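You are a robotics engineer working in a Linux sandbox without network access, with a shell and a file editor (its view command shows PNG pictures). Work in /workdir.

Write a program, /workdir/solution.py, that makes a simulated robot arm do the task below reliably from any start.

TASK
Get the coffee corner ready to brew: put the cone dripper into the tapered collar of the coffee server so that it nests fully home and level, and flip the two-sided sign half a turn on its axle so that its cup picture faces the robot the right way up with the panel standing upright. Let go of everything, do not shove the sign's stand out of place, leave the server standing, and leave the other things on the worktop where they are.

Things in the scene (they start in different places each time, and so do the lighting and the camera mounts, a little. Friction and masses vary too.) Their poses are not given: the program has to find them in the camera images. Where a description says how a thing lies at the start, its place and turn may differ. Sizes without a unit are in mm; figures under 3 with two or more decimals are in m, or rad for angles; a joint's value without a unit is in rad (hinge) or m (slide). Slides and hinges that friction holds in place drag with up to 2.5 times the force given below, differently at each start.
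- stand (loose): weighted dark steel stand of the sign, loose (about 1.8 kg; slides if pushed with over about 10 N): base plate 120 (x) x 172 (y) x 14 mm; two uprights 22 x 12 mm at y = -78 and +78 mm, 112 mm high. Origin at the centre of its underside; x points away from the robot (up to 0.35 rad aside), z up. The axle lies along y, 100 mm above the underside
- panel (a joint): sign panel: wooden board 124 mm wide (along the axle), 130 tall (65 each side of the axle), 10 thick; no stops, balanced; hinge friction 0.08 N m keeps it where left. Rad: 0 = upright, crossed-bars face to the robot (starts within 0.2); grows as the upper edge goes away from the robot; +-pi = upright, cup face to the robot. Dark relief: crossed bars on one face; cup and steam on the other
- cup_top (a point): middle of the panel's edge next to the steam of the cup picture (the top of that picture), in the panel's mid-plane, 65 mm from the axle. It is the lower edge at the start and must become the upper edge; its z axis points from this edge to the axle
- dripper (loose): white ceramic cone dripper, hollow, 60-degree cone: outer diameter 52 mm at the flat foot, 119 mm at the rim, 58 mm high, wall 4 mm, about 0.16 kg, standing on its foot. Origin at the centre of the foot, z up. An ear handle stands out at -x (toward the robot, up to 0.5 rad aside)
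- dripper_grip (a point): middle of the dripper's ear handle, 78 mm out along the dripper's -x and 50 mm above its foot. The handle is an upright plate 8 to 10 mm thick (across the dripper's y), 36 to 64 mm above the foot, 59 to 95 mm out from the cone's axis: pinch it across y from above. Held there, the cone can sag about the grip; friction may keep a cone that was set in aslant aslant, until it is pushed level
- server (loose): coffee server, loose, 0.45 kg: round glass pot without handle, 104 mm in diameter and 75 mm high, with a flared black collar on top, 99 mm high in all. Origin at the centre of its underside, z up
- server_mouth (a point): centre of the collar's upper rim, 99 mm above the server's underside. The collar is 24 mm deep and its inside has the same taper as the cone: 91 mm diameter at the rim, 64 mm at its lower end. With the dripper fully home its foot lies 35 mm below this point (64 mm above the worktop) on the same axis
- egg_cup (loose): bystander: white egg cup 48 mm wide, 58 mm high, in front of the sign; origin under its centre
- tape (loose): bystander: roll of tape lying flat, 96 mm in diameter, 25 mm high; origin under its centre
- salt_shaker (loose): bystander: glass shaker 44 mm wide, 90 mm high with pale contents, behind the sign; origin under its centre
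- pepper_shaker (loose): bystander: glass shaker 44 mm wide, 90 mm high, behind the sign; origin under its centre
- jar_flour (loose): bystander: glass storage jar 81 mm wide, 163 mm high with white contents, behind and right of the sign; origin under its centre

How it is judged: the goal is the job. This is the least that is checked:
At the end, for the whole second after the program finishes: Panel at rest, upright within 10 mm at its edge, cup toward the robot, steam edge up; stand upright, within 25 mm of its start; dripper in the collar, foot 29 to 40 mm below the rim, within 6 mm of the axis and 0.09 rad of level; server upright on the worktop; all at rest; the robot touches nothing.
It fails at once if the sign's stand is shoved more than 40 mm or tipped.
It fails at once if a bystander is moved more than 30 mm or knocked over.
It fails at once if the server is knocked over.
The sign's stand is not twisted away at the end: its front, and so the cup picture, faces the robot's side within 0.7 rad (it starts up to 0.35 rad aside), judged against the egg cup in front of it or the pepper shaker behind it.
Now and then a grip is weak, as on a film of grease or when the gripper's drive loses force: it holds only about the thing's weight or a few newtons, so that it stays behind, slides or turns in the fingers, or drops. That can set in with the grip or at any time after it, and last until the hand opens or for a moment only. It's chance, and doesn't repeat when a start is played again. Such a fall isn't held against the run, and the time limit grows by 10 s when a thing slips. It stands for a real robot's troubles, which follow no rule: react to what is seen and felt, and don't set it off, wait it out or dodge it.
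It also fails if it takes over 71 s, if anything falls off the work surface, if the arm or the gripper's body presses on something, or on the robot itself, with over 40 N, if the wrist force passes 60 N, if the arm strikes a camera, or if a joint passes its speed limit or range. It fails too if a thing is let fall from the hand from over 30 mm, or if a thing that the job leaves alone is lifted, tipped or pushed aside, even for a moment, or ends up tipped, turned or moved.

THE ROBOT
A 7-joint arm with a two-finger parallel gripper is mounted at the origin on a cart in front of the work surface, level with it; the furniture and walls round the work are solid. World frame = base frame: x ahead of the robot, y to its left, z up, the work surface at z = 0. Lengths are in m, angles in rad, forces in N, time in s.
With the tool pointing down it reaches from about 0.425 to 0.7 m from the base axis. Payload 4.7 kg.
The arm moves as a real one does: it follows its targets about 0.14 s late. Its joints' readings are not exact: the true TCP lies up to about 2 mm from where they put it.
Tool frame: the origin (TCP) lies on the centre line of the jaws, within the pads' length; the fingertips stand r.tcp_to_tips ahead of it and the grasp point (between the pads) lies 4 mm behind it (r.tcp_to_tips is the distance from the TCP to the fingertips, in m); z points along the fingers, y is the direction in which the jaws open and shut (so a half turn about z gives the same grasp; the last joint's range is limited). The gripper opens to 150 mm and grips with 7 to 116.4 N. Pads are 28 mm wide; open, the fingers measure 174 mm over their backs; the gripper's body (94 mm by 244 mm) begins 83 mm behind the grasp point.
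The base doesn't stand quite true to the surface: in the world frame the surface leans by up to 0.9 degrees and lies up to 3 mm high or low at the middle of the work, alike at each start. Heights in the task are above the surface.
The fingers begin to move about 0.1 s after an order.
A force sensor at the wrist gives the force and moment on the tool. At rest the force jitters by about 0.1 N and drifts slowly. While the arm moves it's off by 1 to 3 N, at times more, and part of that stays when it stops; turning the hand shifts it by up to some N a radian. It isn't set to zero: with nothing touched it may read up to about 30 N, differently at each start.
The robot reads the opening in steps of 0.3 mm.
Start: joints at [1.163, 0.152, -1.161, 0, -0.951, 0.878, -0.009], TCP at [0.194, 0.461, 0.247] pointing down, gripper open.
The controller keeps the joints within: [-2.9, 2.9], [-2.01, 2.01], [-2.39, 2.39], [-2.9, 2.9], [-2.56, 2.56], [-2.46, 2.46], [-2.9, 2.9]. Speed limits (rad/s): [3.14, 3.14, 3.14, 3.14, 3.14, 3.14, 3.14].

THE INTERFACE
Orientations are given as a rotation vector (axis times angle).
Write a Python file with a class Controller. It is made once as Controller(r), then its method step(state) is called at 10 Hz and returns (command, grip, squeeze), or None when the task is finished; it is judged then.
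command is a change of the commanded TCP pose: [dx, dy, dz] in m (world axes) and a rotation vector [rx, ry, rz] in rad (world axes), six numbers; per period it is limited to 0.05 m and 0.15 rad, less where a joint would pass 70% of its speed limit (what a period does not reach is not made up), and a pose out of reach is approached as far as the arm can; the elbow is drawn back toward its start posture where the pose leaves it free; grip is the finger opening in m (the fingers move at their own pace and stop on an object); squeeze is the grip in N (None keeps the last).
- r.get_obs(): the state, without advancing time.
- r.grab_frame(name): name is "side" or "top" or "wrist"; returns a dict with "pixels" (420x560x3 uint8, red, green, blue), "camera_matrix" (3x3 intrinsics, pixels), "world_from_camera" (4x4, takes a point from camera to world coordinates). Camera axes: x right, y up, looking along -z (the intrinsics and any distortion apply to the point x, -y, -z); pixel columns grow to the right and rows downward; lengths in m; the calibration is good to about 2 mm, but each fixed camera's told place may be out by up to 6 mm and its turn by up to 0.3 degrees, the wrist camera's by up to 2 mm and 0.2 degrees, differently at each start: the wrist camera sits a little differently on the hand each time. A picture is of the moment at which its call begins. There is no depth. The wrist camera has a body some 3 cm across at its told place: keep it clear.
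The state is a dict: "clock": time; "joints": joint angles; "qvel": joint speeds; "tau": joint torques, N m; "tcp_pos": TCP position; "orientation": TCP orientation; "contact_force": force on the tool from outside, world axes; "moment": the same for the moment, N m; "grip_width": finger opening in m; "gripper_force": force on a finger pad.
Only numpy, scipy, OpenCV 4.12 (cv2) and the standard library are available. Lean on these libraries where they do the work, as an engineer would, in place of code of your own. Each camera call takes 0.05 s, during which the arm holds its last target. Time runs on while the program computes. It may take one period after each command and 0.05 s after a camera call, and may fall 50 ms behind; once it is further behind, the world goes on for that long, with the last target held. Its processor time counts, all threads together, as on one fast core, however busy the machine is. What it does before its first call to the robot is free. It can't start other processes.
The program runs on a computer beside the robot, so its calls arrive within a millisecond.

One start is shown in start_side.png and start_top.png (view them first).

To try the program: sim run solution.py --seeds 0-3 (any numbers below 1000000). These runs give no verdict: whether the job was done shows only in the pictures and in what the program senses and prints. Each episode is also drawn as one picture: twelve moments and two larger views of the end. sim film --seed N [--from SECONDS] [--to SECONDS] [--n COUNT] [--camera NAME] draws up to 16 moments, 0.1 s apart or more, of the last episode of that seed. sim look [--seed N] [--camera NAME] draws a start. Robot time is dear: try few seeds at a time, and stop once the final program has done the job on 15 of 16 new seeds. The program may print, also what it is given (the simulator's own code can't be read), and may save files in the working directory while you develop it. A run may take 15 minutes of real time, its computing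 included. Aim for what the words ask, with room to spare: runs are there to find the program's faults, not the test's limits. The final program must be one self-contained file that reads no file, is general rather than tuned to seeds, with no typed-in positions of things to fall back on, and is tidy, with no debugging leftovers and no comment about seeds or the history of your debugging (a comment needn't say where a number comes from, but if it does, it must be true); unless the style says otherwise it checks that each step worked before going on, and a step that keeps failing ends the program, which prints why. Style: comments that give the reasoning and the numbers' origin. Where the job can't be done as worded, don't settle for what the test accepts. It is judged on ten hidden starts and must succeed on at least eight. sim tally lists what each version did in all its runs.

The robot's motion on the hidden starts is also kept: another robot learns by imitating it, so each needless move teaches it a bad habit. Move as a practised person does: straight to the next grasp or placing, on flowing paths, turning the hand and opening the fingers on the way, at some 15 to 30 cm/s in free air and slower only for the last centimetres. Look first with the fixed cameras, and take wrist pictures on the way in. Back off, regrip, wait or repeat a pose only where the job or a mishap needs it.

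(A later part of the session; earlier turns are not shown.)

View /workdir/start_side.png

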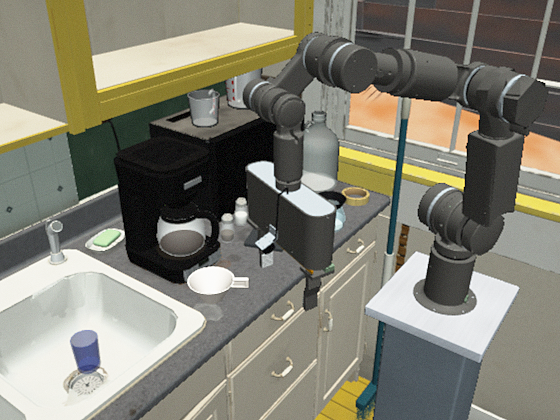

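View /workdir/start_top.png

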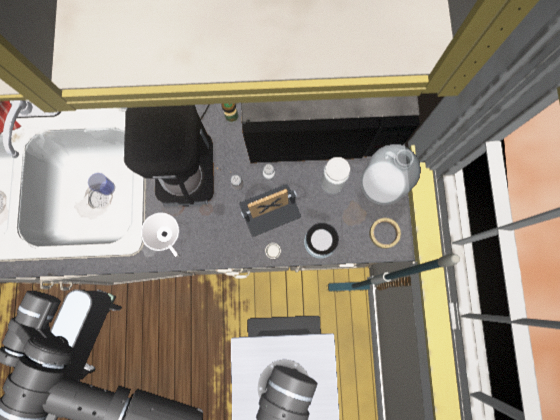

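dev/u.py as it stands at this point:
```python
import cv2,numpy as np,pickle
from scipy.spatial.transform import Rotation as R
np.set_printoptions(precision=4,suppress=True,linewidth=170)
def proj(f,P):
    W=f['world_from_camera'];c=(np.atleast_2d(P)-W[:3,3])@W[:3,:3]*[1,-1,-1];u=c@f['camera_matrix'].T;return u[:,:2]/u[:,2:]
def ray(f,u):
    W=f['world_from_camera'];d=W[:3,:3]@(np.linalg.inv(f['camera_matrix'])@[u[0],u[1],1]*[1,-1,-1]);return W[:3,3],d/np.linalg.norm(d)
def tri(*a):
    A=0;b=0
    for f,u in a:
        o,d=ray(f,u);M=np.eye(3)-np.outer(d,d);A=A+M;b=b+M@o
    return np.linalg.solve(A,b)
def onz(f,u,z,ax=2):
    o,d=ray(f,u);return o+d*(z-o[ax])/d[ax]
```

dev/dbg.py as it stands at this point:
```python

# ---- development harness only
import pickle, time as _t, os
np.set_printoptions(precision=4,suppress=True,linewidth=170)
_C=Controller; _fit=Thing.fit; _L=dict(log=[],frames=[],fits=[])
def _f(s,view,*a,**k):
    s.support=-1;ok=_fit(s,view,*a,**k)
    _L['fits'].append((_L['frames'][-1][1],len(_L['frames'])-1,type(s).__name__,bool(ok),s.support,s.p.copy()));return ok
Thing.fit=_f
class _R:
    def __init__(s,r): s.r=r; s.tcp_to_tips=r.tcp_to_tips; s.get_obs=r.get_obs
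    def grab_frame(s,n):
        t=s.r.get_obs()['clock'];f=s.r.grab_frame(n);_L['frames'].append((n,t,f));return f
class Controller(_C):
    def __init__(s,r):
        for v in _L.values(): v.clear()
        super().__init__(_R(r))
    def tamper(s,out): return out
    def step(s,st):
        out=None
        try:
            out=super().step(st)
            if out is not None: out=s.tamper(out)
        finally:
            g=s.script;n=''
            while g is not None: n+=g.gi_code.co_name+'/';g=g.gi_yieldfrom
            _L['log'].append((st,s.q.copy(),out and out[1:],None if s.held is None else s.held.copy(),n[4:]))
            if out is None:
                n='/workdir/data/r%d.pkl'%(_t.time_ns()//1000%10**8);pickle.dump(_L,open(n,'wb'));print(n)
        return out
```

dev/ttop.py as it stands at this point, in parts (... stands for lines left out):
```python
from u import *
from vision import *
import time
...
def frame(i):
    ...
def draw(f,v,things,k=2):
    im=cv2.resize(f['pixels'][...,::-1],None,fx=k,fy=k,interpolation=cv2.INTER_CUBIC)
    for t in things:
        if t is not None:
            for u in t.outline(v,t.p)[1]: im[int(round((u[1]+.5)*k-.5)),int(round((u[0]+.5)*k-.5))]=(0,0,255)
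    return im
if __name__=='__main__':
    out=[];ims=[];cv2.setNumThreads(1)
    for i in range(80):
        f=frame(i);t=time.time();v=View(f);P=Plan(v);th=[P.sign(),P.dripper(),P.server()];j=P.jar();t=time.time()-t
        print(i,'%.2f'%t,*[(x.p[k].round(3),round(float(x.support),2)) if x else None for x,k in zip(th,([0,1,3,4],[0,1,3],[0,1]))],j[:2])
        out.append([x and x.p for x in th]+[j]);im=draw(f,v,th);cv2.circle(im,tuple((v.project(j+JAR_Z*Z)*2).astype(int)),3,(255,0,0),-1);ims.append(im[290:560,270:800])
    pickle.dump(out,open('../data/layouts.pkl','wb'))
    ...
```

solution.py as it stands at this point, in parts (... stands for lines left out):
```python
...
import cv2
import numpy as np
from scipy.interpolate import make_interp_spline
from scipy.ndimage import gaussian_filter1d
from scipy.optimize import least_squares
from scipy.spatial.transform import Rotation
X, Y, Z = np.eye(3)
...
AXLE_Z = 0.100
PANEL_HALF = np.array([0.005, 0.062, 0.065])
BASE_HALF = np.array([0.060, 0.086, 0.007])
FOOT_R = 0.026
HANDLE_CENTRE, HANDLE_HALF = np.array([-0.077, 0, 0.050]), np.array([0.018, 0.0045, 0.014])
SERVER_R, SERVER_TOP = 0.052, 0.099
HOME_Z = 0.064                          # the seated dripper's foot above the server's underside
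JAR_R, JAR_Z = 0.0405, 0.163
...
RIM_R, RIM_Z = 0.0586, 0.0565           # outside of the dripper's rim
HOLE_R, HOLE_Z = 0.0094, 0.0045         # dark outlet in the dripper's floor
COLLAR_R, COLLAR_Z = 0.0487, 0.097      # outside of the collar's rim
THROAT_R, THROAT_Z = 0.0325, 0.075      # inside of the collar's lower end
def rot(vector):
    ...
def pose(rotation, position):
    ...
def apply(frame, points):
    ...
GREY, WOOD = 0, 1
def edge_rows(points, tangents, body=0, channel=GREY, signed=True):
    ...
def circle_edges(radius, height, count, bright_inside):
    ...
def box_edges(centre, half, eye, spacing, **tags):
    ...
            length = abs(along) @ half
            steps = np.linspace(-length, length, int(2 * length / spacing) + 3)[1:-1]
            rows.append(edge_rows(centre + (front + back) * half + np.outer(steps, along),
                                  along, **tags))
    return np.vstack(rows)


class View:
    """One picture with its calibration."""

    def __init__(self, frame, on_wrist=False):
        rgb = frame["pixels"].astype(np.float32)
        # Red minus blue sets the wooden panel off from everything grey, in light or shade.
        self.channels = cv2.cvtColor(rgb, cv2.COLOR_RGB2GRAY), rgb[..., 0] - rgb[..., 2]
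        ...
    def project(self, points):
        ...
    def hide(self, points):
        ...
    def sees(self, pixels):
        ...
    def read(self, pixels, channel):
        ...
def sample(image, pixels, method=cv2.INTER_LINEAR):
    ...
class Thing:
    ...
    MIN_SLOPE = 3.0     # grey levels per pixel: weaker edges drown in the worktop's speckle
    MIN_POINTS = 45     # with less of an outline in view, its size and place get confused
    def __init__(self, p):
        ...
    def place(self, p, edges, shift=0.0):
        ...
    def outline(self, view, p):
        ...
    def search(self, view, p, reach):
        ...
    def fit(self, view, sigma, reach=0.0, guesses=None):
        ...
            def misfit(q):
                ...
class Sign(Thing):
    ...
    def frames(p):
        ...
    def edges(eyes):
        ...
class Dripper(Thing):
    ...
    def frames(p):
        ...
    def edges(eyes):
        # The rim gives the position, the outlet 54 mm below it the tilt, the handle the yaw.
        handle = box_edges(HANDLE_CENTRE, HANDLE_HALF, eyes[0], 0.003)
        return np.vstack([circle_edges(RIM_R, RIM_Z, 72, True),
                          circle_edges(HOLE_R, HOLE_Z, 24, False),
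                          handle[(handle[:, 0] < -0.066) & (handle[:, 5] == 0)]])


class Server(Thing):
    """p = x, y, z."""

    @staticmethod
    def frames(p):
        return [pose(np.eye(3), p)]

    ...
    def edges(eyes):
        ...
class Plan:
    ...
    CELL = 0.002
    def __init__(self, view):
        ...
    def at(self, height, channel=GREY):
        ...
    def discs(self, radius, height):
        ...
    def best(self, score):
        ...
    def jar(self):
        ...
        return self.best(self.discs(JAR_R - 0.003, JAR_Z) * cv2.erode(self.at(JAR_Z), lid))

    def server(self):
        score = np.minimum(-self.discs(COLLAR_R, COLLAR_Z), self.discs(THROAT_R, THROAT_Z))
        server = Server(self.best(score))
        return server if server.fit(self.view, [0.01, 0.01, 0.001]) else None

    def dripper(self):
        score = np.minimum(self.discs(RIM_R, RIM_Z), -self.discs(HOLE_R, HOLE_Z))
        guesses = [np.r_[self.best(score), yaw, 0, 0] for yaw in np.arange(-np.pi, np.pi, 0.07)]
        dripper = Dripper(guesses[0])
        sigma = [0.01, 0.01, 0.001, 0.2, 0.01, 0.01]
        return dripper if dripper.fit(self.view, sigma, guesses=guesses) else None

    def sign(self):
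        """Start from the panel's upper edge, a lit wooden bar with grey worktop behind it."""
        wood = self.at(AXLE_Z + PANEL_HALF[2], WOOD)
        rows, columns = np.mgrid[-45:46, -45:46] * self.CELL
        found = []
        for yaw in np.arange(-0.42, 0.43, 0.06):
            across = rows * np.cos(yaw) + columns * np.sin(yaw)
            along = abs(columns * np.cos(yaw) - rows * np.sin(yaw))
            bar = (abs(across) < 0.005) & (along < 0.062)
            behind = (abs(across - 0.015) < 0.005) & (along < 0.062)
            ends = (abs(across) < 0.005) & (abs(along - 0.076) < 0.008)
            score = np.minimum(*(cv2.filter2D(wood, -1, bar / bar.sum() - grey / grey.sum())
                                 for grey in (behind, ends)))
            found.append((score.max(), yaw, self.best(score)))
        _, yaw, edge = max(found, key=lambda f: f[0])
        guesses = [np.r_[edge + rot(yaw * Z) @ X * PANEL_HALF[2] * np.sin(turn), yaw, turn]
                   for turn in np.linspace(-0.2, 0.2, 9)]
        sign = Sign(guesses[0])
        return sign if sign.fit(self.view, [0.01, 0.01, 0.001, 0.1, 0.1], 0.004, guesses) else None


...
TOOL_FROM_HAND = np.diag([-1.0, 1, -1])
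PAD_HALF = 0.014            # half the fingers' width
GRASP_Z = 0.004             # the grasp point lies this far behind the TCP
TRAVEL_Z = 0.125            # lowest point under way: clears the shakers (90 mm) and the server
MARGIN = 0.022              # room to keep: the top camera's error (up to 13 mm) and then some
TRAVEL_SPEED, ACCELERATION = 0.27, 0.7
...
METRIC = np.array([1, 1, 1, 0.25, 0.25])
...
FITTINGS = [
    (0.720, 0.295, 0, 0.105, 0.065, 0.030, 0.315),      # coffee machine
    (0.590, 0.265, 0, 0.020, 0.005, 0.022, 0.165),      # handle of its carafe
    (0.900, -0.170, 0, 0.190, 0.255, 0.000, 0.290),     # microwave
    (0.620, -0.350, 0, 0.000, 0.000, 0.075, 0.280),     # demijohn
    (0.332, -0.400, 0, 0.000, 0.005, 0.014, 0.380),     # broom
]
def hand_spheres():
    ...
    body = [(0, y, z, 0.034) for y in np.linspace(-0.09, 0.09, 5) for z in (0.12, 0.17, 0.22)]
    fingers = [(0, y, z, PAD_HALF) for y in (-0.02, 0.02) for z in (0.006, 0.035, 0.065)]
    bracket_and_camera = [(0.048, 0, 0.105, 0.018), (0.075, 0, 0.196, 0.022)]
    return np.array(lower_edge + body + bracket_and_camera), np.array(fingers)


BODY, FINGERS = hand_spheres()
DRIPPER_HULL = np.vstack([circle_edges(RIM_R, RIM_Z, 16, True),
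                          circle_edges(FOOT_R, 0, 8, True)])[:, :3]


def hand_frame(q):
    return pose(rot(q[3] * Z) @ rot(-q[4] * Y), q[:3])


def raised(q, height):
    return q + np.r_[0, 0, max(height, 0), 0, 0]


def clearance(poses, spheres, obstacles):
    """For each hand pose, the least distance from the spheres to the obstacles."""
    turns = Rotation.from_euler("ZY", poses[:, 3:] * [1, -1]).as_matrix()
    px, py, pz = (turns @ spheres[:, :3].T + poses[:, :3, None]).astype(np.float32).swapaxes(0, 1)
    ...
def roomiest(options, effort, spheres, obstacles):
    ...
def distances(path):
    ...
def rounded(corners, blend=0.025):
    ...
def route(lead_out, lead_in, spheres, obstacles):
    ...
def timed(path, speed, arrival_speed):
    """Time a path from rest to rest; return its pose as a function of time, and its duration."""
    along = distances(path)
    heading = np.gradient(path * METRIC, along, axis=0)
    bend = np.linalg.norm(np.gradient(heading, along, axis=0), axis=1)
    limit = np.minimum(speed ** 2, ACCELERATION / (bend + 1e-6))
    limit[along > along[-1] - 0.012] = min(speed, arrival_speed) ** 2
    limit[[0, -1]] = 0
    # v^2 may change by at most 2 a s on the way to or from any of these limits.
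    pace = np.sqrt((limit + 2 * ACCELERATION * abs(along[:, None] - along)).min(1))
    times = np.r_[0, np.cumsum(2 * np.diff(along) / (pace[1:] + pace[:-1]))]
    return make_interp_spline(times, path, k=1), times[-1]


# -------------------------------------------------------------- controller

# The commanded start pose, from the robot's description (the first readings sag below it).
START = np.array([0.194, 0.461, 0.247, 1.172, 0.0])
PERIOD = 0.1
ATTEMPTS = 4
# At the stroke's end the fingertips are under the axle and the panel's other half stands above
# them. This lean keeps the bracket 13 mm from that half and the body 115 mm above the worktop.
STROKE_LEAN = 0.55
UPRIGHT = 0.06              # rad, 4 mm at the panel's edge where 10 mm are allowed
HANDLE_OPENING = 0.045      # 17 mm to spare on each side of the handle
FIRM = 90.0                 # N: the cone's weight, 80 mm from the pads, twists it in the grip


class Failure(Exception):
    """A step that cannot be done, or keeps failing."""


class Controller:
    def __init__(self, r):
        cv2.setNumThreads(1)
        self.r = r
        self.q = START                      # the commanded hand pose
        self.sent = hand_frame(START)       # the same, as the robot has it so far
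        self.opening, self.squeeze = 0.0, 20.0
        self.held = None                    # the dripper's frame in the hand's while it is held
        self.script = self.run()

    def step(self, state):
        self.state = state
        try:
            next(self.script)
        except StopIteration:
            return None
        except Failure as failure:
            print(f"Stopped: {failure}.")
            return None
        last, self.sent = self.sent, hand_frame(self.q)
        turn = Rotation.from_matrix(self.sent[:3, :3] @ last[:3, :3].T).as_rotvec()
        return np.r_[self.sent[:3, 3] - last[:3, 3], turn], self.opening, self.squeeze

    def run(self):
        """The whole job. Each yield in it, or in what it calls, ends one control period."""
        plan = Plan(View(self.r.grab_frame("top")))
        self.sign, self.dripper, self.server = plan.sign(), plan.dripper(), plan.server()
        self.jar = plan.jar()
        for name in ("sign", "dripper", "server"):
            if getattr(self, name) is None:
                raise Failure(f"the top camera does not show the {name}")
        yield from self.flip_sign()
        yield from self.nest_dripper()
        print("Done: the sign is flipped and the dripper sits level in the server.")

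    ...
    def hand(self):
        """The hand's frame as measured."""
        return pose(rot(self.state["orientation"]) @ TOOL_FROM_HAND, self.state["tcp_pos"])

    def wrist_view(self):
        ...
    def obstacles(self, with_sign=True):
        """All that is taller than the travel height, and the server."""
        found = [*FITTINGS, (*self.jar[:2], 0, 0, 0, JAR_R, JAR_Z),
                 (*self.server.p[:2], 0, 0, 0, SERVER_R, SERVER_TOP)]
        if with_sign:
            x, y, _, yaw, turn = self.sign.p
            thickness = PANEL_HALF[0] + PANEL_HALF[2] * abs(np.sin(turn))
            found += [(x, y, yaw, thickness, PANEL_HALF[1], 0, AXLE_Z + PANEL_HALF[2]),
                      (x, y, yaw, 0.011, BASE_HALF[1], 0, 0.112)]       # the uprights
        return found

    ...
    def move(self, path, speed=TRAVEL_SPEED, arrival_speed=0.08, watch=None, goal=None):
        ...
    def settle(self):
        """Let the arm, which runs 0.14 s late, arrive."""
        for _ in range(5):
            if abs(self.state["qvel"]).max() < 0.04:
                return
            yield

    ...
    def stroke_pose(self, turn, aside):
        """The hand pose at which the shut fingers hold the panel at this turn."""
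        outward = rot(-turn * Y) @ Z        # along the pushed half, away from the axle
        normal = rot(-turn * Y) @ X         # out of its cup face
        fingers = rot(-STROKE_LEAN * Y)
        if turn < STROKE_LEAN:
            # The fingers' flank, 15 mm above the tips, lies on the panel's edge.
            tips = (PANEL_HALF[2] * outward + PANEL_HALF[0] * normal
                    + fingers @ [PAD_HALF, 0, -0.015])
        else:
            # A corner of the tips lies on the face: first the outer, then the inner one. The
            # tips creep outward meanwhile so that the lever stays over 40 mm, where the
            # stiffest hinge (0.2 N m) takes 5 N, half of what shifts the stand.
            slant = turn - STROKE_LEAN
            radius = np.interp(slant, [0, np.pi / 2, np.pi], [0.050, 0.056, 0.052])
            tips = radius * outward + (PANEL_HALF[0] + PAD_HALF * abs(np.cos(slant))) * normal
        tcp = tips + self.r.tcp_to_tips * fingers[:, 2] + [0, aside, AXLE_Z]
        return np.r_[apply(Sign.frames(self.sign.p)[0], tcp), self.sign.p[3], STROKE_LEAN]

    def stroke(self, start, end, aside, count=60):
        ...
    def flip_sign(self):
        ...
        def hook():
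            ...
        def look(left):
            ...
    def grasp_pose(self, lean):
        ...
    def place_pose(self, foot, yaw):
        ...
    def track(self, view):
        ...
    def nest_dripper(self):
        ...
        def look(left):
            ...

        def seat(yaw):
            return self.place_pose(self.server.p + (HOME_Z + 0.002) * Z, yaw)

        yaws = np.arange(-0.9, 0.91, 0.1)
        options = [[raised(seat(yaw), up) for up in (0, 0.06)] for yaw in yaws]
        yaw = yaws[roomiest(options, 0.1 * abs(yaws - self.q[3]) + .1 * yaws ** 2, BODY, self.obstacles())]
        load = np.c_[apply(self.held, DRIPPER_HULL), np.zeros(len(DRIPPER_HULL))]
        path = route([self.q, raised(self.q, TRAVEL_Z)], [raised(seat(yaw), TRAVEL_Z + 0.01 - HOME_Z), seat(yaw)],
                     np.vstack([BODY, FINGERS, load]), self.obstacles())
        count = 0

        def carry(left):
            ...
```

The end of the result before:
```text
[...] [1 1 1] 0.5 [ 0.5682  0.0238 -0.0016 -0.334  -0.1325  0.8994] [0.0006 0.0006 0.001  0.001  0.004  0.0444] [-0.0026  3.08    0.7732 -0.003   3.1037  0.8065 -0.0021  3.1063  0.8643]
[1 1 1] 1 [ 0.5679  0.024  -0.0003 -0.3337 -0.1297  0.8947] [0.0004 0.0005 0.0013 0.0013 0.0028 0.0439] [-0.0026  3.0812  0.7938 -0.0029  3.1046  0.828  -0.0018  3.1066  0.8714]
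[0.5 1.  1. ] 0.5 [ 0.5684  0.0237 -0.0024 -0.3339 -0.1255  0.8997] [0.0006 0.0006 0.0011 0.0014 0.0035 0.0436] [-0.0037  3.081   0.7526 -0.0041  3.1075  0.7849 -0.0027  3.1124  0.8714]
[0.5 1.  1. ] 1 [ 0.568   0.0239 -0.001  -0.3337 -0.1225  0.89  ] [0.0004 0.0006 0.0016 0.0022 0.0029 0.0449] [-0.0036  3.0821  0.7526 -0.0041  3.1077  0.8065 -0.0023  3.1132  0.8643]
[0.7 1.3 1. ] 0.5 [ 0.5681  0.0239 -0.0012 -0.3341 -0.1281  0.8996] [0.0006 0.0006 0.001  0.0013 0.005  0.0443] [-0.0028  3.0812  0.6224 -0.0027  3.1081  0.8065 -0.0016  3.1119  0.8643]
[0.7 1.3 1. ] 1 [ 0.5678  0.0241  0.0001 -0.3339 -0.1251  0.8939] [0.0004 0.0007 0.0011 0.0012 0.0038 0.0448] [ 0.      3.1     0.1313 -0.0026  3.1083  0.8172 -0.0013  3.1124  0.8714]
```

```bash
cd /workdir/dev; python3 - <<'E'
s=open('vision.py').read()
a=s.index("class View:");b=s.index("class Server(Thing)")
s=s[:a]+'''def hull_edges(points, eye, spacing):
    """The silhouette of the convex hull of the points."""
    rays = (points - eye) @ Rotation.align_vectors([eye], [Z])[0].as_matrix()
    order = cv2.convexHull(np.float32(rays[:, :2] / -rays[:, 2:]), returnPoints=False).ravel()
    loop = points[np.r_[order, order[0]]]
    along = np.r_[0, np.cumsum(np.linalg.norm(np.diff(loop, axis=0), axis=1))]
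    curve, steps = make_interp_spline(along, loop, k=1), np.arange(0, along[-1], spacing)
    return edge_rows(curve(steps), curve(steps, 1))


def sample(image, pixels, method=cv2.INTER_LINEAR):
    return cv2.remap(image, pixels.astype(np.float32), None, method,
                     borderMode=cv2.BORDER_REPLICATE)


class Camera:
    """Where a camera stands and which part of its picture is of use."""

    def __init__(self, intrinsics, frame, on_wrist):
        self.eye, self.focal = frame[:3, 3], intrinsics[0, 0]
        self.matrix = intrinsics @ np.diag([1.0, -1, -1]) @ np.linalg.inv(frame)[:3]
        self.clear = np.zeros((420, 560), np.uint8)
        self.clear[4:-4, 4:-4] = 1
        if on_wrist:
            # The hand's body, its bracket and the fingers, as wrist pictures show them, with
            # a margin for the camera's varying seat.
            self.clear[272:] = self.clear[155:, 196:342] = self.clear[215:, 160:385] = 0

    def project(self, points):
        image = points @ self.matrix[:, :3].T + self.matrix[:, 3]
        return image[..., :2] / np.maximum(image[..., 2:], 1e-3)

    def hide(self, points):
        """Leave out the part of the picture that the hull of these points covers."""
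        cv2.fillConvexPoly(self.clear, cv2.convexHull(self.project(points).astype(np.int32)), 0)

    def sees(self, pixels):
        return sample(self.clear, pixels[None], cv2.INTER_NEAREST)[0] > 0


class View(Camera):
    """A camera with its picture."""

    def __init__(self, frame, on_wrist=False):
        super().__init__(frame["camera_matrix"], frame["world_from_camera"], on_wrist)
        rgb = frame["pixels"].astype(np.float32)
        # Red minus blue sets the wooden panel off from everything grey, in light or shade.
        self.channels = cv2.cvtColor(rgb, cv2.COLOR_RGB2GRAY), rgb[..., 0] - rgb[..., 2]

    def read(self, pixels, channel):
        """Values at pixels[row, column], each row from its own channel."""
        return np.where(channel[:, None] == GREY, *(sample(c, pixels) for c in self.channels))


class Thing:
    """A thing with pose parameters p, of which the first three are its position.

    Each kind gives frames(p), the frames of its rigid bodies, and edges(eyes), its outline
    for a camera that stands at these places in those frames.
    """

    MIN_SLOPE = 3.0     # grey levels per pixel: weaker edges drown in the worktop's speckle
    MIN_SHARE = 0.35    # with less of an outline in view, its size and place get confused

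    def __init__(self, p):
        self.p = np.array(p, float)
        self.support = 0.0      # share of the edge points in view that the last fit found
        self.best_share = 0.0   # share of the outline in the best wrist picture so far

    def place(self, p, edges, shift=0.0):
        frames = np.array(self.frames(p))[edges[:, 6].astype(int)]
        local = edges[:, :3] + shift * edges[:, 3:6]
        return np.einsum("nij,nj->ni", frames[:, :3, :3], local) + frames[:, :3, 3]

    def outline(self, camera, p):
        """The edge points in view, their pixels, their normals toward the dark, their share."""
        edges = self.edges([apply(np.linalg.inv(f), camera.eye) for f in self.frames(p)])
        pixels = camera.project(self.place(p, edges))
        tangent = camera.project(self.place(p, edges, 1e-4)) - pixels
        normal = tangent[:, ::-1] * [-1, 1] / (np.hypot(*tangent.T)[:, None] + 1e-12)
        seen = camera.sees(pixels)
        return edges[seen], pixels[seen], normal[seen], seen.mean()

    def share_in(self, camera):
        return self.outline(camera, self.p)[3]

    def search(self, view, p, reach):
        """Slide the outline over a level grid of 2 mm; return the best (score, p)."""
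        edges, _, normal, share = self.outline(view, p)
        if share < self.MIN_SHARE:
            return -1.0, p
        steps = np.arange(-reach, reach + 1e-6, 0.002)
        shifts = (steps[:, None, None] * X + steps[:, None] * Y).reshape(-1, 3)
        pixels = view.project(self.place(p, edges)[:, None] + shifts)
        step = 1.5 * normal[:, None]
        contrast = view.read(pixels - step, edges[:, 7]) - view.read(pixels + step, edges[:, 7])
        # Saturating makes many faint edges count for more than a few strong ones.
        score = np.tanh(np.where(edges[:, 8:] > 0, contrast, abs(contrast)) / 25).mean(0)
        return score.max(), np.r_[p[:3] + shifts[score.argmax()], p[3:]]

    def fit(self, view, sigma, reach=0.0, guesses=None):
        """Refine p from one picture; keep it and return True only if the outline is there.

        sigma says how far each parameter may be from its guess, reach how far to search.
        """
        guesses = [self.p] if guesses is None else guesses
        prior = p = max((self.search(view, g, reach) for g in guesses), key=lambda s: s[0])[1]
        self.support = 0.0
        for span in (6, 3, 2):      # pixels searched on either side of each edge point
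            edges, pixels, normal, share = self.outline(view, p)
            if share < self.MIN_SHARE:
                return False
            offsets = np.arange(-span - 2, span + 2.01, 0.25)
            profile = view.read(pixels[:, None] + offsets[:, None] * normal[:, None], edges[:, 7])
            slope = -4 * gaussian_filter1d(profile, 2.5, order=1, mode="nearest")[:, 8:-8]
            slope = np.where(edges[:, 8:] > 0, slope, abs(slope))
            target = (pixels * normal).sum(1) + offsets[8:-8][slope.argmax(1)]
            found = slope.max(1) > self.MIN_SLOPE

            def misfit(q):
                miss = (view.project(self.place(q, edges)) * normal).sum(1) - target
                return np.r_[miss[found], (q - prior) / sigma]

            result = least_squares(misfit, p, loss="cauchy", f_scale=span / 3, x_scale=sigma,
                                   max_nfev=6)
            p = result.x
        # An edge agrees within about a pixel, or from close by within a millimetre.
        distance = np.linalg.norm(self.place(p, edges)[found] - view.eye, axis=1)
        agrees = abs(result.fun[:-len(p)]) < np.maximum(1.2, 0.001 * view.focal / distance)
        self.support = agrees.sum() / len(edges)
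        if self.support > 0.55:
            self.p = p
        return self.support > 0.55


class Sign(Thing):
    """p = x, y, z, yaw, and how far the panel's first upper edge has turned toward the robot."""

    @staticmethod
    def frames(p):
        stand = pose(rot(p[3] * Z), p[:3])
        return [stand, stand @ pose(rot(-p[4] * Y), AXLE_Z * Z)]

    @staticmethod
    def edges(eyes):
        # The base plate can be as grey as the worktop, so the panel gets most of the points.
        # Rounded edges make both look 1 mm smaller all round than they are.
        return np.vstack([
            box_edges(BASE_HALF[2] * Z, BASE_HALF - 0.001, eyes[0], 0.018, signed=False),
            box_edges(0 * Z, PANEL_HALF - 0.001, eyes[1], 0.005, body=1, channel=WOOD)])


class Dripper(Thing):
    """p = x, y, z, yaw, pitch (positive when the cone sags from its handle), roll."""

    CONE = np.vstack([circle_edges(RIM_R, RIM_Z, 32, True),
                      circle_edges(FOOT_R, 0, 16, True)])[:, :3]

    @staticmethod
    def frames(p):
        return [pose(rot(p[3] * Z) @ rot(p[4] * Y) @ rot(p[5] * X), p[:3])]

    @staticmethod
    def parameters(frame):
        return np.r_[frame[:3, 3], Rotation.from_matrix(frame[:3, :3]).as_euler("ZYX")]

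    def frame(self):
        return self.frames(self.p)[0]

    def tilt(self):
        return np.arccos(np.clip(self.frame()[2, 2], -1, 1))

    @classmethod
    def edges(cls, eyes):
        # The rim gives the position, the outlet 52 mm below it the tilt, the handle the yaw.
        eye = eyes[0]
        off_axis = np.arctan2(np.hypot(*eye[:2]), eye[2])
        rows = [circle_edges(RIM_R, RIM_Z, 72, True) if off_axis < 0.55
                else hull_edges(cls.CONE, eye, 0.005)]
        if off_axis < 0.7:      # from further aside the rim covers the outlet
            rows.append(circle_edges(HOLE_R, HOLE_Z, 24, False))
        handle = box_edges(HANDLE_CENTRE, HANDLE_HALF, eye, 0.003)
        return np.vstack([*rows, handle[handle[:, 0] < -0.066]])

    @classmethod
    def resting_poses(cls, centre):
        """The ways it can lie about this point of the worktop: upright, upturned, on its side."""
        ways = [np.eye(4), pose(rot(np.pi * Y), 0.060 * Z)]
        for side in (-1, 1):
            # On its side the axis is 60 degrees from upright, and the cone has rolled until
            # the handle's corner is down: 63 degrees from the line on which it lies.
            turn = rot(np.pi / 3 * Y) @ rot((np.pi + side * 1.1) * Z)
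            ways.append(pose(turn, [-0.030, 0, FOOT_R * np.sin(np.pi / 3)]))
        return [[cls.parameters(pose(rot(yaw * Z), centre) @ way)
                 for yaw in np.arange(-np.pi, np.pi, 0.12)] for way in ways]


'''+s[b:]
s=s.replace('''    def sign(self):''','''    def fallen_dripper(self, before, server):
        """Look for the dripper where the picture has turned bright since the plan before."""
        now, then = self.at(0.04), before.at(0.04)
        # Its first place, bright then as well, counts as bare worktop.
        then[np.linalg.norm(self.grid - before.dripper_place(), axis=2) < RIM_R + 0.01] = \\
            np.median(then)
        newly = (now - then > 30) & (self.at(0.04, WOOD) < 35)
        centre = self.best(cv2.GaussianBlur(np.float32(newly), (0, 0), 0.03 / self.CELL))
        in_server = [np.r_[server.p + HOME_Z * Z, yaw, 0, 0]
                     for yaw in np.arange(-np.pi, np.pi, 0.12)]
        found = []
        for guesses in [*Dripper.resting_poses(centre), in_server]:
            dripper = Dripper(guesses[0])
            if dripper.fit(self.view, [0.01, 0.01, 0.001, 0.1, 0.05, 0.05], 0.024, guesses):
                found.append(dripper)
        return max(found, key=lambda d: d.search(self.view, d.p, 0)[0], default=None)

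    def sign(self):''')
s=s.replace('''    def dripper(self):
        score = np.minimum(self.discs(RIM_R, RIM_Z), -self.discs(HOLE_R, HOLE_Z))
        guesses = [np.r_[self.best(score), yaw''','''    def dripper_place(self):
        return self.best(np.minimum(self.discs(RIM_R, RIM_Z), -self.discs(HOLE_R, HOLE_Z)))

    def dripper(self):
        place = self.dripper_place()
        guesses = [np.r_[place, yaw''')
open('vision.py','w').write(s)

s=open('motion.py').read()
s=s[:s.index("# -------------------------------------------------------------- controller")]
a=s.index("DRIPPER_HULL");b=s.index("def hand_frame")
s=s[:a]+"HAND = np.vstack([BODY, FINGERS])\n\n\n"+s[b:]
s=s.replace("0.27, 0.7","0.27, 0.55")
s=s.replace('''def raised(q, height):
    return q + np.r_[0, 0, max(height, 0), 0, 0]
''','''def moved(q, shift):
    return q + np.r_[shift, 0, 0]


def withdrawn(q, height, slant=0.0):
    """The pose at this height straight above q, or drawn back from it by this angle."""
    rise = max(height - q[2], 0)
    return moved(q, rot(q[3] * Z) @ [-rise * np.tan(slant), 0, rise])
''')
open('planning.py','w').write(s)
E
cat > control.py <<'E'
# -------------------------------------------------------------- controller

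# The commanded start pose, from the robot's description (the first readings sag below it).
START = np.array([0.194, 0.461, 0.247, 1.172, 0.0])
PERIOD = 0.1
ATTEMPTS = 4
EMPTY_Z = TRAVEL_Z + 0.015  # TCP height at which the empty fingers travel, even when leaning
COLLISION = 25.0            # N: well above the sensor's wander, well below the 40 N allowed
# At the stroke's end the fingertips are under the axle and the panel's other half stands above
# them. This lean keeps the bracket 13 mm from that half and the body 115 mm above the worktop.
STROKE_LEAN = 0.55
UPRIGHT = 0.07              # rad, 4.5 mm at the panel's edge where 10 mm are allowed
LEVEL = 0.05                # rad, where 0.09 are allowed
HANDLE_OPENING = 0.045      # 17 mm to spare on each side of the handle
# 2 mm further out than the handle's middle leaves 7 mm between the pads and the rim.
GRIP_POINT = np.array([-0.080, 0, 0.050])
FIRM = 90.0                 # N: the cone's weight, 80 mm from the pads, twists it in the grip
LOOSE = 7.0                 # N, the gripper's least: lets the handle pivot between the pads
HANGING = 1.2               # rad of sag at which the cone's centre of mass is under the grip


class Failure(Exception):
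    """A step that cannot be done, or keeps failing."""


class Controller:
    def __init__(self, r):
        cv2.setNumThreads(1)
        self.r = r
        self.q = START                      # the commanded hand pose
        self.sent = hand_frame(START)       # the same, as the robot has it so far
        self.opening, self.squeeze = 0.0, 20.0
        self.held = None                    # the dripper's frame in the hand's while it is held
        self.script = self.run()

    def step(self, state):
        self.state = state
        try:
            next(self.script)
        except StopIteration:
            return None
        except Failure as failure:
            print(f"Stopped: {failure}.")
            return None
        last, self.sent = self.sent, hand_frame(self.q)
        turn = Rotation.from_matrix(self.sent[:3, :3] @ last[:3, :3].T).as_rotvec()
        return np.r_[self.sent[:3, 3] - last[:3, 3], turn], self.opening, self.squeeze

    def run(self):
        """The whole job. Each yield in it, or in what it calls, ends one control period."""
        wrist = self.r.grab_frame("wrist")
        self.intrinsics = wrist["camera_matrix"]
        self.mount = np.linalg.inv(self.hand()) @ wrist["world_from_camera"]
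        self.plan = plan = Plan(View(self.r.grab_frame("top")))
        self.sign, self.dripper, self.server = plan.sign(), plan.dripper(), plan.server()
        self.jar = plan.jar()
        for name in ("sign", "dripper", "server"):
            if getattr(self, name) is None:
                raise Failure(f"the top camera does not show the {name}")
        self.free_place = Dripper(self.dripper.p * [1, 1, 1, 1, 0, 0])
        yield from self.flip_sign()
        yield from self.nest_dripper()
        print("Done: the sign is flipped and the dripper sits level in the server.")

    # Sensing

    def hand(self):
        """The hand's frame as measured."""
        return pose(rot(self.state["orientation"]) @ TOOL_FROM_HAND, self.state["tcp_pos"])

    def wrist_view(self):
        return View(self.r.grab_frame("wrist"), on_wrist=True)

    def past_load(self, camera):
        """The camera without the part of its picture that a held dripper fills."""
        if self.held is not None:
            camera.hide(apply(self.hand() @ self.held, Dripper.CONE * [1.1, 1.1, 1]))
        return camera

    def worth_a_look(self, things):
        """Those things of which a wrist picture would now show clearly more than any before.

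        A picture holds the arm up for 0.05 s, so none is taken that tells nothing new.
        """
        camera = self.past_load(Camera(self.intrinsics, self.hand() @ self.mount, True))
        return [t for t in things if t.share_in(camera) > max(0.42, t.best_share + 0.15)]

    def glance(self, things, view=None):
        """Refine the things' poses from the wrist camera in passing."""
        for thing in self.worth_a_look(things):
            view = self.past_load(view or self.wrist_view())
            sigma = [0.01, 0.01, 0.003, 0.05, 0.05, 0.05][:len(thing.p)]
            if thing.fit(view, sigma, 0.018):       # the top camera can be out by 13 mm
                thing.best_share = thing.share_in(view)

    def force_over(self, limit):
        """A test for whether the wrist force has changed by this much from what it is now."""
        before = self.state["contact_force"]
        return lambda: np.linalg.norm(self.state["contact_force"] - before) > limit

    def obstacles(self, with_sign=True):
        """All that is taller than the travel height, and the server."""
        found = [*FITTINGS, (*self.jar[:2], 0, 0, 0, JAR_R, JAR_Z),
                 (*self.server.p[:2], 0, 0, 0, SERVER_R, SERVER_TOP)]
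        if with_sign:
            x, y, _, yaw, turn = self.sign.p
            thickness = PANEL_HALF[0] + PANEL_HALF[2] * abs(np.sin(turn))
            found += [(x, y, yaw, thickness, PANEL_HALF[1], 0, AXLE_Z + PANEL_HALF[2]),
                      (x, y, yaw, 0.011, BASE_HALF[1], 0, 0.112)]       # the uprights
        return found

    # Moving

    def move(self, path, speed=TRAVEL_SPEED, arrival_speed=0.08, watch=None, goal=None):
        """Follow a path; return False if watch(), called each period, asked for a stop.

        goal() gives the end pose as now known; a change of it is eased in on the way.
        """
        pose_at, duration = timed(path, speed, arrival_speed)
        collided = self.force_over(COLLISION)
        time, clock, shift = 0.0, np.inf, np.zeros(5)
        while time < duration:
            if collided():
                raise Failure("the hand ran into something")
            if watch and watch():
                return False
            # A picture lengthens its period by half; making that up keeps the pace even.
            last, clock = clock, self.r.get_obs()["clock"]
            tick = min(np.clip(clock - last, PERIOD, 1.5 * PERIOD), duration - time)
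            if goal:
                shift += (goal() - path[-1] - shift) * tick / min(0.35, duration - time)
            time += tick + 1e-9
            self.q = pose_at(time) + shift
            yield
        return True

    def settle(self):
        """Let the arm, which runs 0.14 s late, arrive."""
        for _ in range(5):
            if np.linalg.norm(self.state["tcp_pos"] - self.q[:3]) < 0.002:
                return
            yield

    def way_out(self):
        """Poses that draw the empty fingers back along their own axis to the travel height."""
        return [self.q, withdrawn(self.q, EMPTY_Z, max(self.q[4], 0))]

    # The sign

    def stroke_pose(self, turn, other_half=False):
        """The hand pose at which the shut fingers, on the cup face, hold the panel at this turn."""
        outward = rot(-turn * Y) @ Z        # along the half that starts on top, from the axle
        normal = rot(-turn * Y) @ X         # out of the cup face
        fingers = rot(-STROKE_LEAN * Y)
        if turn < STROKE_LEAN:
            # The fingers' flank, 15 mm above the tips, lies on the panel's edge.
            tips = (PANEL_HALF[2] * outward + PANEL_HALF[0] * normal
                    + fingers @ [PAD_HALF, 0, -0.015])
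        else:
            # A corner of the tips lies on the face: first the outer, then the inner one. The
            # tips creep outward meanwhile so that the lever stays over 40 mm, where the
            # stiffest hinge (0.2 N m) takes 5 N, half of what shifts the stand.
            slant = turn - STROKE_LEAN
            radius = np.interp(slant, [0, np.pi / 2, np.pi], [0.050, 0.056, 0.052])
            radius = -0.040 if other_half else radius
            tips = radius * outward + (PANEL_HALF[0] + PAD_HALF * abs(np.cos(slant))) * normal
        tcp = tips + self.r.tcp_to_tips * fingers[:, 2] + [0, self.aside, AXLE_Z]
        return np.r_[apply(Sign.frames(self.sign.p)[0], tcp), self.sign.p[3], STROKE_LEAN]

    def stroke(self, start, end, count=60):
        return np.array([self.stroke_pose(turn) for turn in np.linspace(start, end, count)])

    def measure_turn(self, expected):
        """Measure the panel's turn in a wrist picture; False if it is not near the expected."""
        guesses = [np.r_[self.sign.p[:4], expected + d] for d in np.arange(-0.3, 0.31, 0.02)]
        return self.sign.fit(self.wrist_view(), [0.002, 0.002, 0.001, 0.02, 0.1], 0.004, guesses)

    def reach_behind_panel(self):
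        # Push the panel off its middle if that is what keeps the wide hand clear.
        self.aside, asides = 0.0, np.linspace(-0.036, 0.036, 9)
        stroke, axle = self.stroke(-0.3, np.pi, 10), rot(self.sign.p[3] * Z) @ Y
        self.aside = asides[roomiest([moved(stroke, aside * axle) for aside in asides],
                                     abs(asides), BODY, self.obstacles(with_sign=False))]

        def hook():
            return self.stroke_pose(self.sign.p[4] - 0.14)      # 9 mm behind the upper edge

        above = withdrawn(hook(), hook()[2] + 0.055, STROKE_LEAN)
        yield from self.move(route([self.q], [above, hook()], HAND, self.obstacles()), goal=hook,
                             watch=lambda: self.glance([self.sign, self.dripper, self.server]))
        if not self.sign.best_share:
            raise Failure("the wrist camera does not find the sign where the top camera did")

    def flip_sign(self):
        yield from self.reach_behind_panel()
        turns = np.linspace(2.0, np.pi, 100)
        stations = np.array([self.stroke_pose(turn)[:3] for turn in turns])
        end, followed = np.pi, False

        def check_panel():
            # Upright, both faces have the same outline. Seeing the panel aslant against the
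            # fingers proves that it has come round, and shows how far it trails them.
            nonlocal end, followed
            turn = turns[np.linalg.norm(stations - self.state["tcp_pos"], axis=1).argmin()]
            if not followed and 2.3 < turn < 2.8 and self.measure_turn(turn):
                end, followed = np.pi + np.clip(turn - self.sign.p[4], -0.12, 0.12), True

        yield from self.move(rounded(self.stroke(self.sign.p[4] - 0.14, end), 0.004), 0.12, 0.05,
                             check_panel, lambda: self.stroke_pose(end))
        if not followed:
            raise Failure("the panel did not turn with the fingers")
        other_half = False
        for _ in range(ATTEMPTS):
            yield from self.settle()
            if not self.measure_turn(np.pi):
                continue
            short = np.pi - self.sign.p[4]
            if abs(short) < UPRIGHT:
                return
            # The lower half turns the panel on, the upper half turns it back.
            corners, end = [self.q], end + short
            if other_half != (short < 0):
                other_half, end = short < 0, np.pi
                back = rot(self.sign.p[3] * Z) @ X * -0.03
                corners += [moved(self.q, back), moved(self.stroke_pose(end, other_half), back)]
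            yield from self.move(rounded([*corners, self.stroke_pose(end, other_half)], 0.008),
                                 arrival_speed=0.04)
        raise Failure("the panel is not seen to stand upright")

    # The dripper

    def nest_dripper(self):
        for _ in range(ATTEMPTS + 1):
            if self.dripper.tilt() > 2.0:
                if (yield from self.grasp(LOOSE)):
                    yield from self.set_down_hanging()
            elif self.dripper.tilt() > 0.8:
                yield from self.tip_upright()
            elif (yield from self.grasp(FIRM)) and (yield from self.carry()):
                yield from self.seat()
            yield from self.let_go()
            yield from self.find_dripper()
            offset = self.dripper.p[:3] - self.server.p - HOME_Z * Z
            # The server is hidden now and may have slid a little into line under the cone;
            # level at this height, the cone can only be home.
            if self.dripper.tilt() < LEVEL and abs(offset[2]) < 0.005 and np.hypot(*offset[:2]) < 0.012:
                return
            print("The dripper is not home yet.")
        raise Failure("the dripper keeps ending up elsewhere than level in the server")

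    @staticmethod
    def grasp_pose(dripper, lean):
        frame = dripper.frame()
        q = np.r_[apply(frame, GRIP_POINT), np.arctan2(-frame[0, 1], frame[1, 1]), lean]
        return moved(q, -GRASP_Z * hand_frame(q)[:3, 2])

    def way_in(self, dripper):
        """Poses down to the handle, with the least lean that keeps the wide hand clear.

        The way is a little aslant, so that the fingers near the rim only at its slow end.
        """
        leans = np.arange(-0.4, 0.61, 0.1)
        grasps = [self.grasp_pose(dripper, lean) for lean in leans]
        ways = [np.linspace(withdrawn(q, max(EMPTY_Z, q[2] + 0.05), max(0.2 + q[4] / 2, 0)), q, 3)
                for q in grasps]
        return ways[roomiest(ways, 0.1 * abs(leans), BODY, self.obstacles())]

    def grasp(self, squeeze):
        """Pinch the handle; return whether it is between the pads."""
        way = self.way_in(self.dripper)
        self.dripper.best_share = 0.0

        def approach():
            if self.q[2] > AXLE_Z:          # off the panel
                self.opening = HANDLE_OPENING
            self.glance([self.dripper])

        if np.linalg.norm((self.q - way[-1])[[0, 1, 3]] * METRIC[[0, 1, 3]]) < 0.03:
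            path = rounded([self.q, way[-1]])       # a second try, from just above
        else:
            path = route(self.way_out(), way, HAND, self.obstacles())
        yield from self.move(path, watch=approach,
                             goal=lambda: self.grasp_pose(self.dripper, way[-1, 4]))
        self.opening, self.squeeze = 0.0, squeeze
        for _ in range(7):
            yield
            if self.has_handle() and self.state["gripper_force"] > squeeze / 2:
                break
        self.held = np.linalg.inv(self.hand()) @ self.dripper.frame()
        return self.has_handle()

    def has_handle(self):
        return 0.006 < self.state["grip_width"] < 0.013     # it is 8 to 10 mm thick

    def sag(self):
        """The held dripper's pitch in the hand, which is also the lean that levels it."""
        return np.arctan2(self.held[0, 2], self.held[2, 2])

    def track_load(self, view):
        """Measure how the dripper sits in the hand; False if it has swung out of sight."""
        for sags in ([0.0], np.arange(-0.2, 0.5, 0.025)):
            pivots = [pose(rot(sag * Y), GRASP_Z * (Z - rot(sag * Y) @ Z)) for sag in sags]
            guesses = [Dripper.parameters(self.hand() @ pivot @ self.held) for pivot in pivots]
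            self.dripper.fit(view, [0.005, 0.005, 0.005, 0.001, 0.1, 0.03], 0.004, guesses)
            if self.dripper.support > 0.7:
                self.held = np.linalg.inv(self.hand()) @ self.dripper.frame()
                return True
        return False

    def seat_pose(self, yaw):
        """The hand pose that holds the dripper level on the server's axis, 2 mm short of home."""
        q = np.r_[0, 0, 0, yaw, self.sag()]
        foot = self.server.p + (HOME_Z + 0.002) * Z
        return moved(q, foot - apply(hand_frame(q), self.held[:3, 3]))

    def carry(self):
        """Take the dripper into the collar; if it slips, set it down and return False."""
        self.track_load(self.wrist_view())
        start, first_sag, in_collar = self.q, self.sag(), self.dripper.p[2] > HOME_Z / 2
        # The handle may point anywhere at the end: turn little, but toward a square hand, from
        # which the server shows beside the dripper on the way in.
        yaws = np.arange(-0.9, 0.91, 0.1)
        ways = [[moved(self.seat_pose(yaw), up * Z) for up in (TRAVEL_Z + 0.01 - HOME_Z, 0)]
                for yaw in yaws]
        way = ways[roomiest(ways, 0.1 * (abs(yaws - start[3]) + yaws ** 2), BODY, self.obstacles())]
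        if in_collar:       # aslant: lifting it just free lets it go in level
            path = rounded([start, moved(way[-1], 0.025 * Z), way[-1]], 0.005)
        else:
            load = np.pad(apply(self.held, Dripper.CONE[::2]), ((0, 0), (0, 1)))
            path = route([start, moved(start, TRAVEL_Z * Z)], way, np.vstack([HAND, load]),
                         self.obstacles())
        self.server.best_share = 0.0
        seat, last_look = way[-1], self.state["clock"]

        def lifting():
            return np.linalg.norm(self.state["tcp_pos"] - start[:3]) < 0.05

        def slipped():
            nonlocal seat, last_look
            if not self.has_handle():
                return True
            if np.linalg.norm(self.state["tcp_pos"] - seat[:3]) < 0.035:
                return False        # the foot is in the collar, which levels a sagging cone
            if self.state["gripper_force"] < FIRM / 4:
                return True
            due = self.state["clock"] - last_look > (0.2 if lifting() else 0.3)
            if due or self.worth_a_look([self.server]):
                view, last_look = self.wrist_view(), self.state["clock"]
                # Leaning the hand makes up for a little sag. A cone that sags at once has
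                # stayed behind on the worktop.
                if not self.track_load(view) or self.sag() - first_sag > (0.06 if lifting() else 0.3):
                    return True
                self.glance([self.server], view)
                seat = self.seat_pose(seat[3])
            return False

        if (yield from self.move(path, arrival_speed=0.04, watch=slipped, goal=lambda: seat)):
            return True
        print("The dripper slipped.")
        if self.has_handle() and lifting():
            self.squeeze = LOOSE
            yield from self.move(rounded([self.q, start]), 0.1, 0.04, self.force_over(12))
        elif self.has_handle():
            yield from self.set_down_hanging()
        return False

    def seat(self):
        """Creep down until the collar bears the cone's 1.6 N and a little more."""
        free = self.state["contact_force"][2]
        for _ in range(10):
            # At 8 mm/s the arm's lag adds only a few newtons after the touch.
            self.q = moved(self.q, -0.0008 * Z)
            yield
            if self.state["contact_force"][2] - free > 3.5:
                return

    def let_go(self):
        """Open the fingers and lift them clear of the handle."""
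        self.opening, self.held = HANDLE_OPENING, None
        for _ in range(6):
            yield
            if self.state["grip_width"] > 0.02:
                break
        # A dripper that has come to rest level has its handle where the pads were.
        level = rot(self.q[3] * Z)
        self.dripper.p = Dripper.parameters(
            pose(level, apply(self.hand(), GRASP_Z * Z) - level @ GRIP_POINT))
        yield from self.move(rounded([self.q, moved(self.q, 0.05 * Z)]), arrival_speed=TRAVEL_SPEED)

    def find_dripper(self):
        """Find the released dripper: under the hand or, if it has fallen, from the top camera."""
        frame = self.dripper.frame()
        # A cone that sits aslant in the collar has turned about a point near its rim's centre.
        slants = [rot([a, b, 0]) for a in (-0.15, 0, 0.15) for b in (-0.15, 0, 0.15)]
        guesses = [Dripper.parameters(frame @ pose(s, RIM_Z * (Z - s @ Z))) for s in slants]
        self.dripper.fit(self.wrist_view(), [0.01, 0.01, 0.01, 0.05, 0.1, 0.1], 0.02, guesses)
        if self.dripper.support > 0.8:
            return
        # Drawn in over its cart, the arm is out of the top camera's way.
        aside = np.array([0.27, np.clip(self.q[1], -0.1, 0.1), 0.22, 0, 0])
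        yield from self.move(route([self.q, withdrawn(self.q, 0.2)], [aside], HAND, self.obstacles()))
        yield from self.settle()
        self.dripper = Plan(View(self.r.grab_frame("top"))).fallen_dripper(self.plan, self.server)
        if self.dripper is None:
            raise Failure("the dripper has fallen and the top camera does not find it")

    # After a slip

    def set_down_hanging(self):
        """Stand a dripper that dangles from its handle on the place where it first stood.

        The handle follows the arc that rolls the cone up about the far edge of its foot. A cone
        that has sagged less meets the worktop later on the same arc, so the sag need not be known.
        """
        end = self.way_in(self.free_place)[-1]
        frame = self.free_place.frame()
        edge = apply(frame, FOOT_R * X)
        arc = [np.r_[edge + rot(sag * frame[:3, 1]) @ (end[:3] - edge), end[3],
                     np.interp(sag, [0, HANGING], [end[4], 0.4])]
               for sag in np.linspace(HANGING, 0, 12)]
        load = np.pad((Dripper.CONE[::2] - GRIP_POINT) @ rot(HANGING * Y).T, ((0, 0), (0, 1)))
        height = TRAVEL_Z - load[:, 2].min()
        path = route([self.q, withdrawn(self.q, height)], [withdrawn(arc[0], height), arc[0]],
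                     np.vstack([HAND, load]), self.obstacles())
        if (yield from self.move(path, 0.2, watch=lambda: not self.has_handle())):
            self.squeeze = LOOSE
            yield from self.move(rounded(arc, 0.004), 0.08, 0.04, self.force_over(12))

    def tip_upright(self):
        """Push the top of a lying cone's rim toward its foot: past 20 degrees it falls upright."""
        def push(along, height):
            axis = self.dripper.frame()[:3, 2] * [1, 1, 0]
            rim = apply(self.dripper.frame(), circle_edges(RIM_R, RIM_Z, 180, True)[:, :3])
            top = rim[rim[:, 2].argmax()]
            return np.r_[top + along * axis / np.linalg.norm(axis) + height * Z, 0, 0]

        self.opening = 0.0
        path = route(self.way_out(), [push(0.035, 0.06), push(0.035, -0.012)], HAND, self.obstacles())
        yield from self.move(path, watch=lambda: self.glance([self.dripper]),
                             goal=lambda: push(0.035, -0.012))
        yield from self.move(rounded([self.q, push(-0.04, -0.018)]), 0.08, watch=self.force_over(12))
E
cat > build.sh <<'E'
cd /workdir/dev; cat head.py vision.py planning.py control.py > ../solution.py; cat ../solution.py dbg.py > debug.py
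E
python3 - <<'E'
s=open('dbg.py').read()
s=s.replace("pickle.dump(_L,open(n,'wb'));print(n)","""pickle.dump(_L,open(n,'wb'));print(n)
                g=[f for f in _L['fits'] if f[2]=='Sign' and f[3]];a=[f for f in g if f[5][4]<1][-1]
                print('sign',g[-1][5],'moved',(g[-1][5]-a[5])[:4],'sup %.2f'%g[-1][4],'aside',s.aside,'frames',len(_L['frames']),'failed',[(round(f[0],1),f[2],round(float(f[4]),2)) for f in _L['fits'] if not f[3]])
                if s.dripper: print('dripper-server',s.dripper.p[:3]-s.server.p,'tilt %.3f'%s.dripper.tilt(),'share %.2f'%s.server.best_share)""")
open('dbg.py','w').write(s)
E
rm motion.py; sh build.sh
# offline dry run: perfect arm, no pictures; reports the least clearance of each phase in the 80 layouts
cat > dry.py <<'E'
import sys;sys.path.insert(0,'/workdir')
from u import *
import solution as S,time
st0,fr=pickle.load(open('../data/probe_0.pkl','rb'))
class Rb:
    tcp_to_tips=.008;t=0
    def get_obs(s): return {'clock':s.t}
    def grab_frame(s,n): return fr[n]
def fit(s,v,sig,reach=0,guesses=None):
    if guesses is not None: s.p=np.array(guesses[len(guesses)//2])
    s.support=1;return True
S.Thing.fit=fit
class C(S.Controller):
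    def wrist_view(s): return S.Camera(s.intrinsics,s.hand()@s.mount,True)
    def seat(s): yield
S.print=lambda *a:0
for i,(a,b,c,j) in enumerate(pickle.load(open('../data/layouts.pkl','rb'))):
    S.Plan.sign=lambda s:S.Sign(a);S.Plan.dripper=lambda s:S.Dripper(b);S.Plan.server=lambda s:S.Server(c);S.Plan.jar=lambda s:j
    r=Rb();k=C(r);res={};last={}
    while 1:
        H=S.hand_frame(k.q)
        if k.step(dict(clock=r.t,tcp_pos=H[:3,3],orientation=R.from_matrix(H[:3,:3]@S.TOOL_FROM_HAND).as_rotvec(),contact_force=np.zeros(3),grip_width=max(k.opening,.009),gripper_force=90)) is None:break
        r.t+=.1;g=k.script.gi_yieldfrom;n=g.gi_yieldfrom.gi_code.co_name
        sp=S.BODY if k.held is None else np.vstack([S.BODY,np.pad(S.apply(k.held,S.Dripper.CONE),((0,0),(0,1)))])
        ob=k.obstacles(n!='move' and not(n=='grasp' and k.q[4]>.53 and k.q[2]<.12 and abs(k.q[1]-a[1])<.06))
        if k.held is not None: ob.pop(6)
        d=[S.clearance(k.q[None],sp,[o])[0] for o in ob];res[n]=min(res.get(n,(999,0)),(int(min(d)*1000),int(np.argmin(d))));last[n]=k.q
    if min(res.values())[0]<16 or min(k.sign.best_share,k.server.best_share,k.dripper.best_share)<.42 or abs(last['grasp'][4])>.05:
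      print(i,'%.1f'%r.t,{n:v for n,v in res.items() if v[0]<20},'aside %.3f lean %.1f yaw %.1f'%(k.aside,last['grasp'][4],k.q[3]),'shares %.2f %.2f %.2f'%(k.sign.best_share,k.dripper.best_share,k.server.best_share))
E
python3 ttop.py | grep -c None; python3 dry.py
```

```text
0
1 12.1 {'carry': (12, 1), 'seat': (13, 1)} aside 0.000 lean -0.0 yaw 0.2 shares 0.87 0.68 0.50
2 12.4 {'carry': (11, 1), 'seat': (12, 1)} aside -0.027 lean -0.0 yaw -0.1 shares 0.94 0.60 0.82
4 12.7 {'carry': (12, 1)} aside -0.018 lean -0.0 yaw 0.5 shares 0.96 0.75 0.94
5 13.0 {} aside 0.000 lean -0.0 yaw -0.5 shares 0.92 0.54 0.00
6 12.2 {} aside 0.000 lean 0.4 yaw 0.3 shares 0.67 0.97 1.00
8 13.0 {} aside 0.027 lean -0.0 yaw -0.5 shares 0.65 0.44 0.00
9 12.4 {'carry': (6, 1), 'seat': (6, 1)} aside 0.000 lean -0.2 yaw -0.5 shares 0.68 1.00 1.00
12 12.8 {'carry': (16, 1), 'seat': (16, 1)} aside -0.009 lean -0.0 yaw 0.5 shares 0.90 0.83 0.00
15 12.6 {} aside 0.000 lean -0.0 yaw -0.5 shares 0.94 0.56 0.00
16 12.2 {'carry': (6, 1), 'seat': (6, 1)} aside 0.000 lean 0.1 yaw -0.4 shares 0.88 0.91 0.86
20 12.4 {'move': (19, 6), 'grasp': (19, 6)} aside -0.036 lean -0.0 yaw 0.5 shares 0.78 0.51 0.00
22 12.2 {} aside 0.000 lean 0.4 yaw -0.5 shares 0.82 1.00 0.88
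24 12.0 {'carry': (11, 1)} aside 0.000 lean -0.0 yaw 0.1 shares 0.85 1.00 0.87
25 13.3 {} aside 0.000 lean -0.0 yaw -0.4 shares 0.87 0.79 0.00
26 12.3 {} aside 0.000 lean -0.0 yaw 0.5 shares 0.67 0.59 0.00
28 13.0 {'carry': (9, 1)} aside 0.000 lean -0.0 yaw 0.4 shares 0.95 1.00 1.00
29 12.2 {'carry': (14, 5), 'seat': (14, 5)} aside 0.000 lean -0.0 yaw -0.5 shares 0.92 0.54 0.00
31 12.2 {'reach_behind_panel': (19, 0), 'move': (14, 6), 'grasp': (17, 6)} aside -0.036 lean -0.0 yaw 0.3 shares 0.93 0.66 0.57
33 13.3 {} aside 0.000 lean -0.0 yaw -0.3 shares 0.93 0.61 0.00
37 12.5 {'carry': (13, 5), 'seat': (14, 5)} aside 0.000 lean -0.0 yaw -0.5 shares 0.85 0.58 0.00
39 12.9 {} aside -0.018 lean 0.3 yaw 0.4 shares 0.90 1.00 0.74
42 12.3 {'carry': (6, 1), 'seat': (6, 1)} aside 0.000 lean -0.0 yaw -0.1 shares 0.85 1.00 0.94
43 12.3 {'carry': (15, 1), 'seat': (15, 1)} aside 0.000 lean -0.0 yaw -0.2 shares 0.70 0.99 0.78
44 11.6 {'move': (12, 6), 'grasp': (14, 6)} aside 0.000 lean -0.0 yaw 0.3 shares 0.70 0.87 0.94
49 12.8 {'carry': (2, 1)} aside 0.000 lean -0.0 yaw 0.1 shares 0.74 0.91 1.00
52 12.4 {'carry': (2, 1)} aside 0.000 lean -0.0 yaw -0.2 shares 0.92 0.59 0.55
53 12.2 {'carry': (13, 1)} aside 0.000 lean -0.0 yaw 0.2 shares 0.86 1.00 1.00
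55 12.1 {'carry': (12, 1)} aside -0.009 lean -0.0 yaw -0.5 shares 0.92 0.57 0.00
58 13.4 {'move': (12, 6), 'grasp': (14, 6)} aside 0.027 lean -0.0 yaw -0.2 shares 0.86 0.60 0.60
62 13.2 {} aside 0.000 lean -0.0 yaw 0.5 shares 0.88 0.60 0.00
63 12.4 {'carry': (13, 1), 'seat': (13, 1)} aside 0.000 lean 0.3 yaw 0.0 shares 0.82 1.00 0.89
64 12.7 {'carry': (15, 1)} aside -0.036 lean -0.0 yaw -0.5 shares 0.93 0.49 0.00
67 12.7 {} aside 0.000 lean 0.1 yaw -0.3 shares 0.88 1.00 1.00
68 12.6 {'move': (12, 6), 'grasp': (14, 6)} aside 0.000 lean -0.0 yaw -0.1 shares 0.70 0.60 0.74
69 11.9 {'grasp': (16, 8), 'carry': (19, 7)} aside 0.000 lean -0.1 yaw -0.5 shares 0.91 0.86 0.72
70 12.7 {} aside 0.036 lean -0.0 yaw 0.5 shares 0.64 0.55 0.00
74 13.5 {'grasp': (7, 4), 'carry': (14, 4)} aside 0.000 lean -0.3 yaw -0.1 shares 0.85 0.84 0.79
75 13.0 {} aside 0.000 lean -0.1 yaw 0.1 shares 0.67 0.68 0.00
77 12.2 {'move': (19, 6), 'grasp': (-9, 5), 'carry': (-9, 5)} aside -0.036 lean -0.4 yaw 0.4 shares 0.96 1.00 0.00
79 13.6 {} aside 0.000 lean -0.0 yaw -0.5 shares 0.97 0.59 0.00
```

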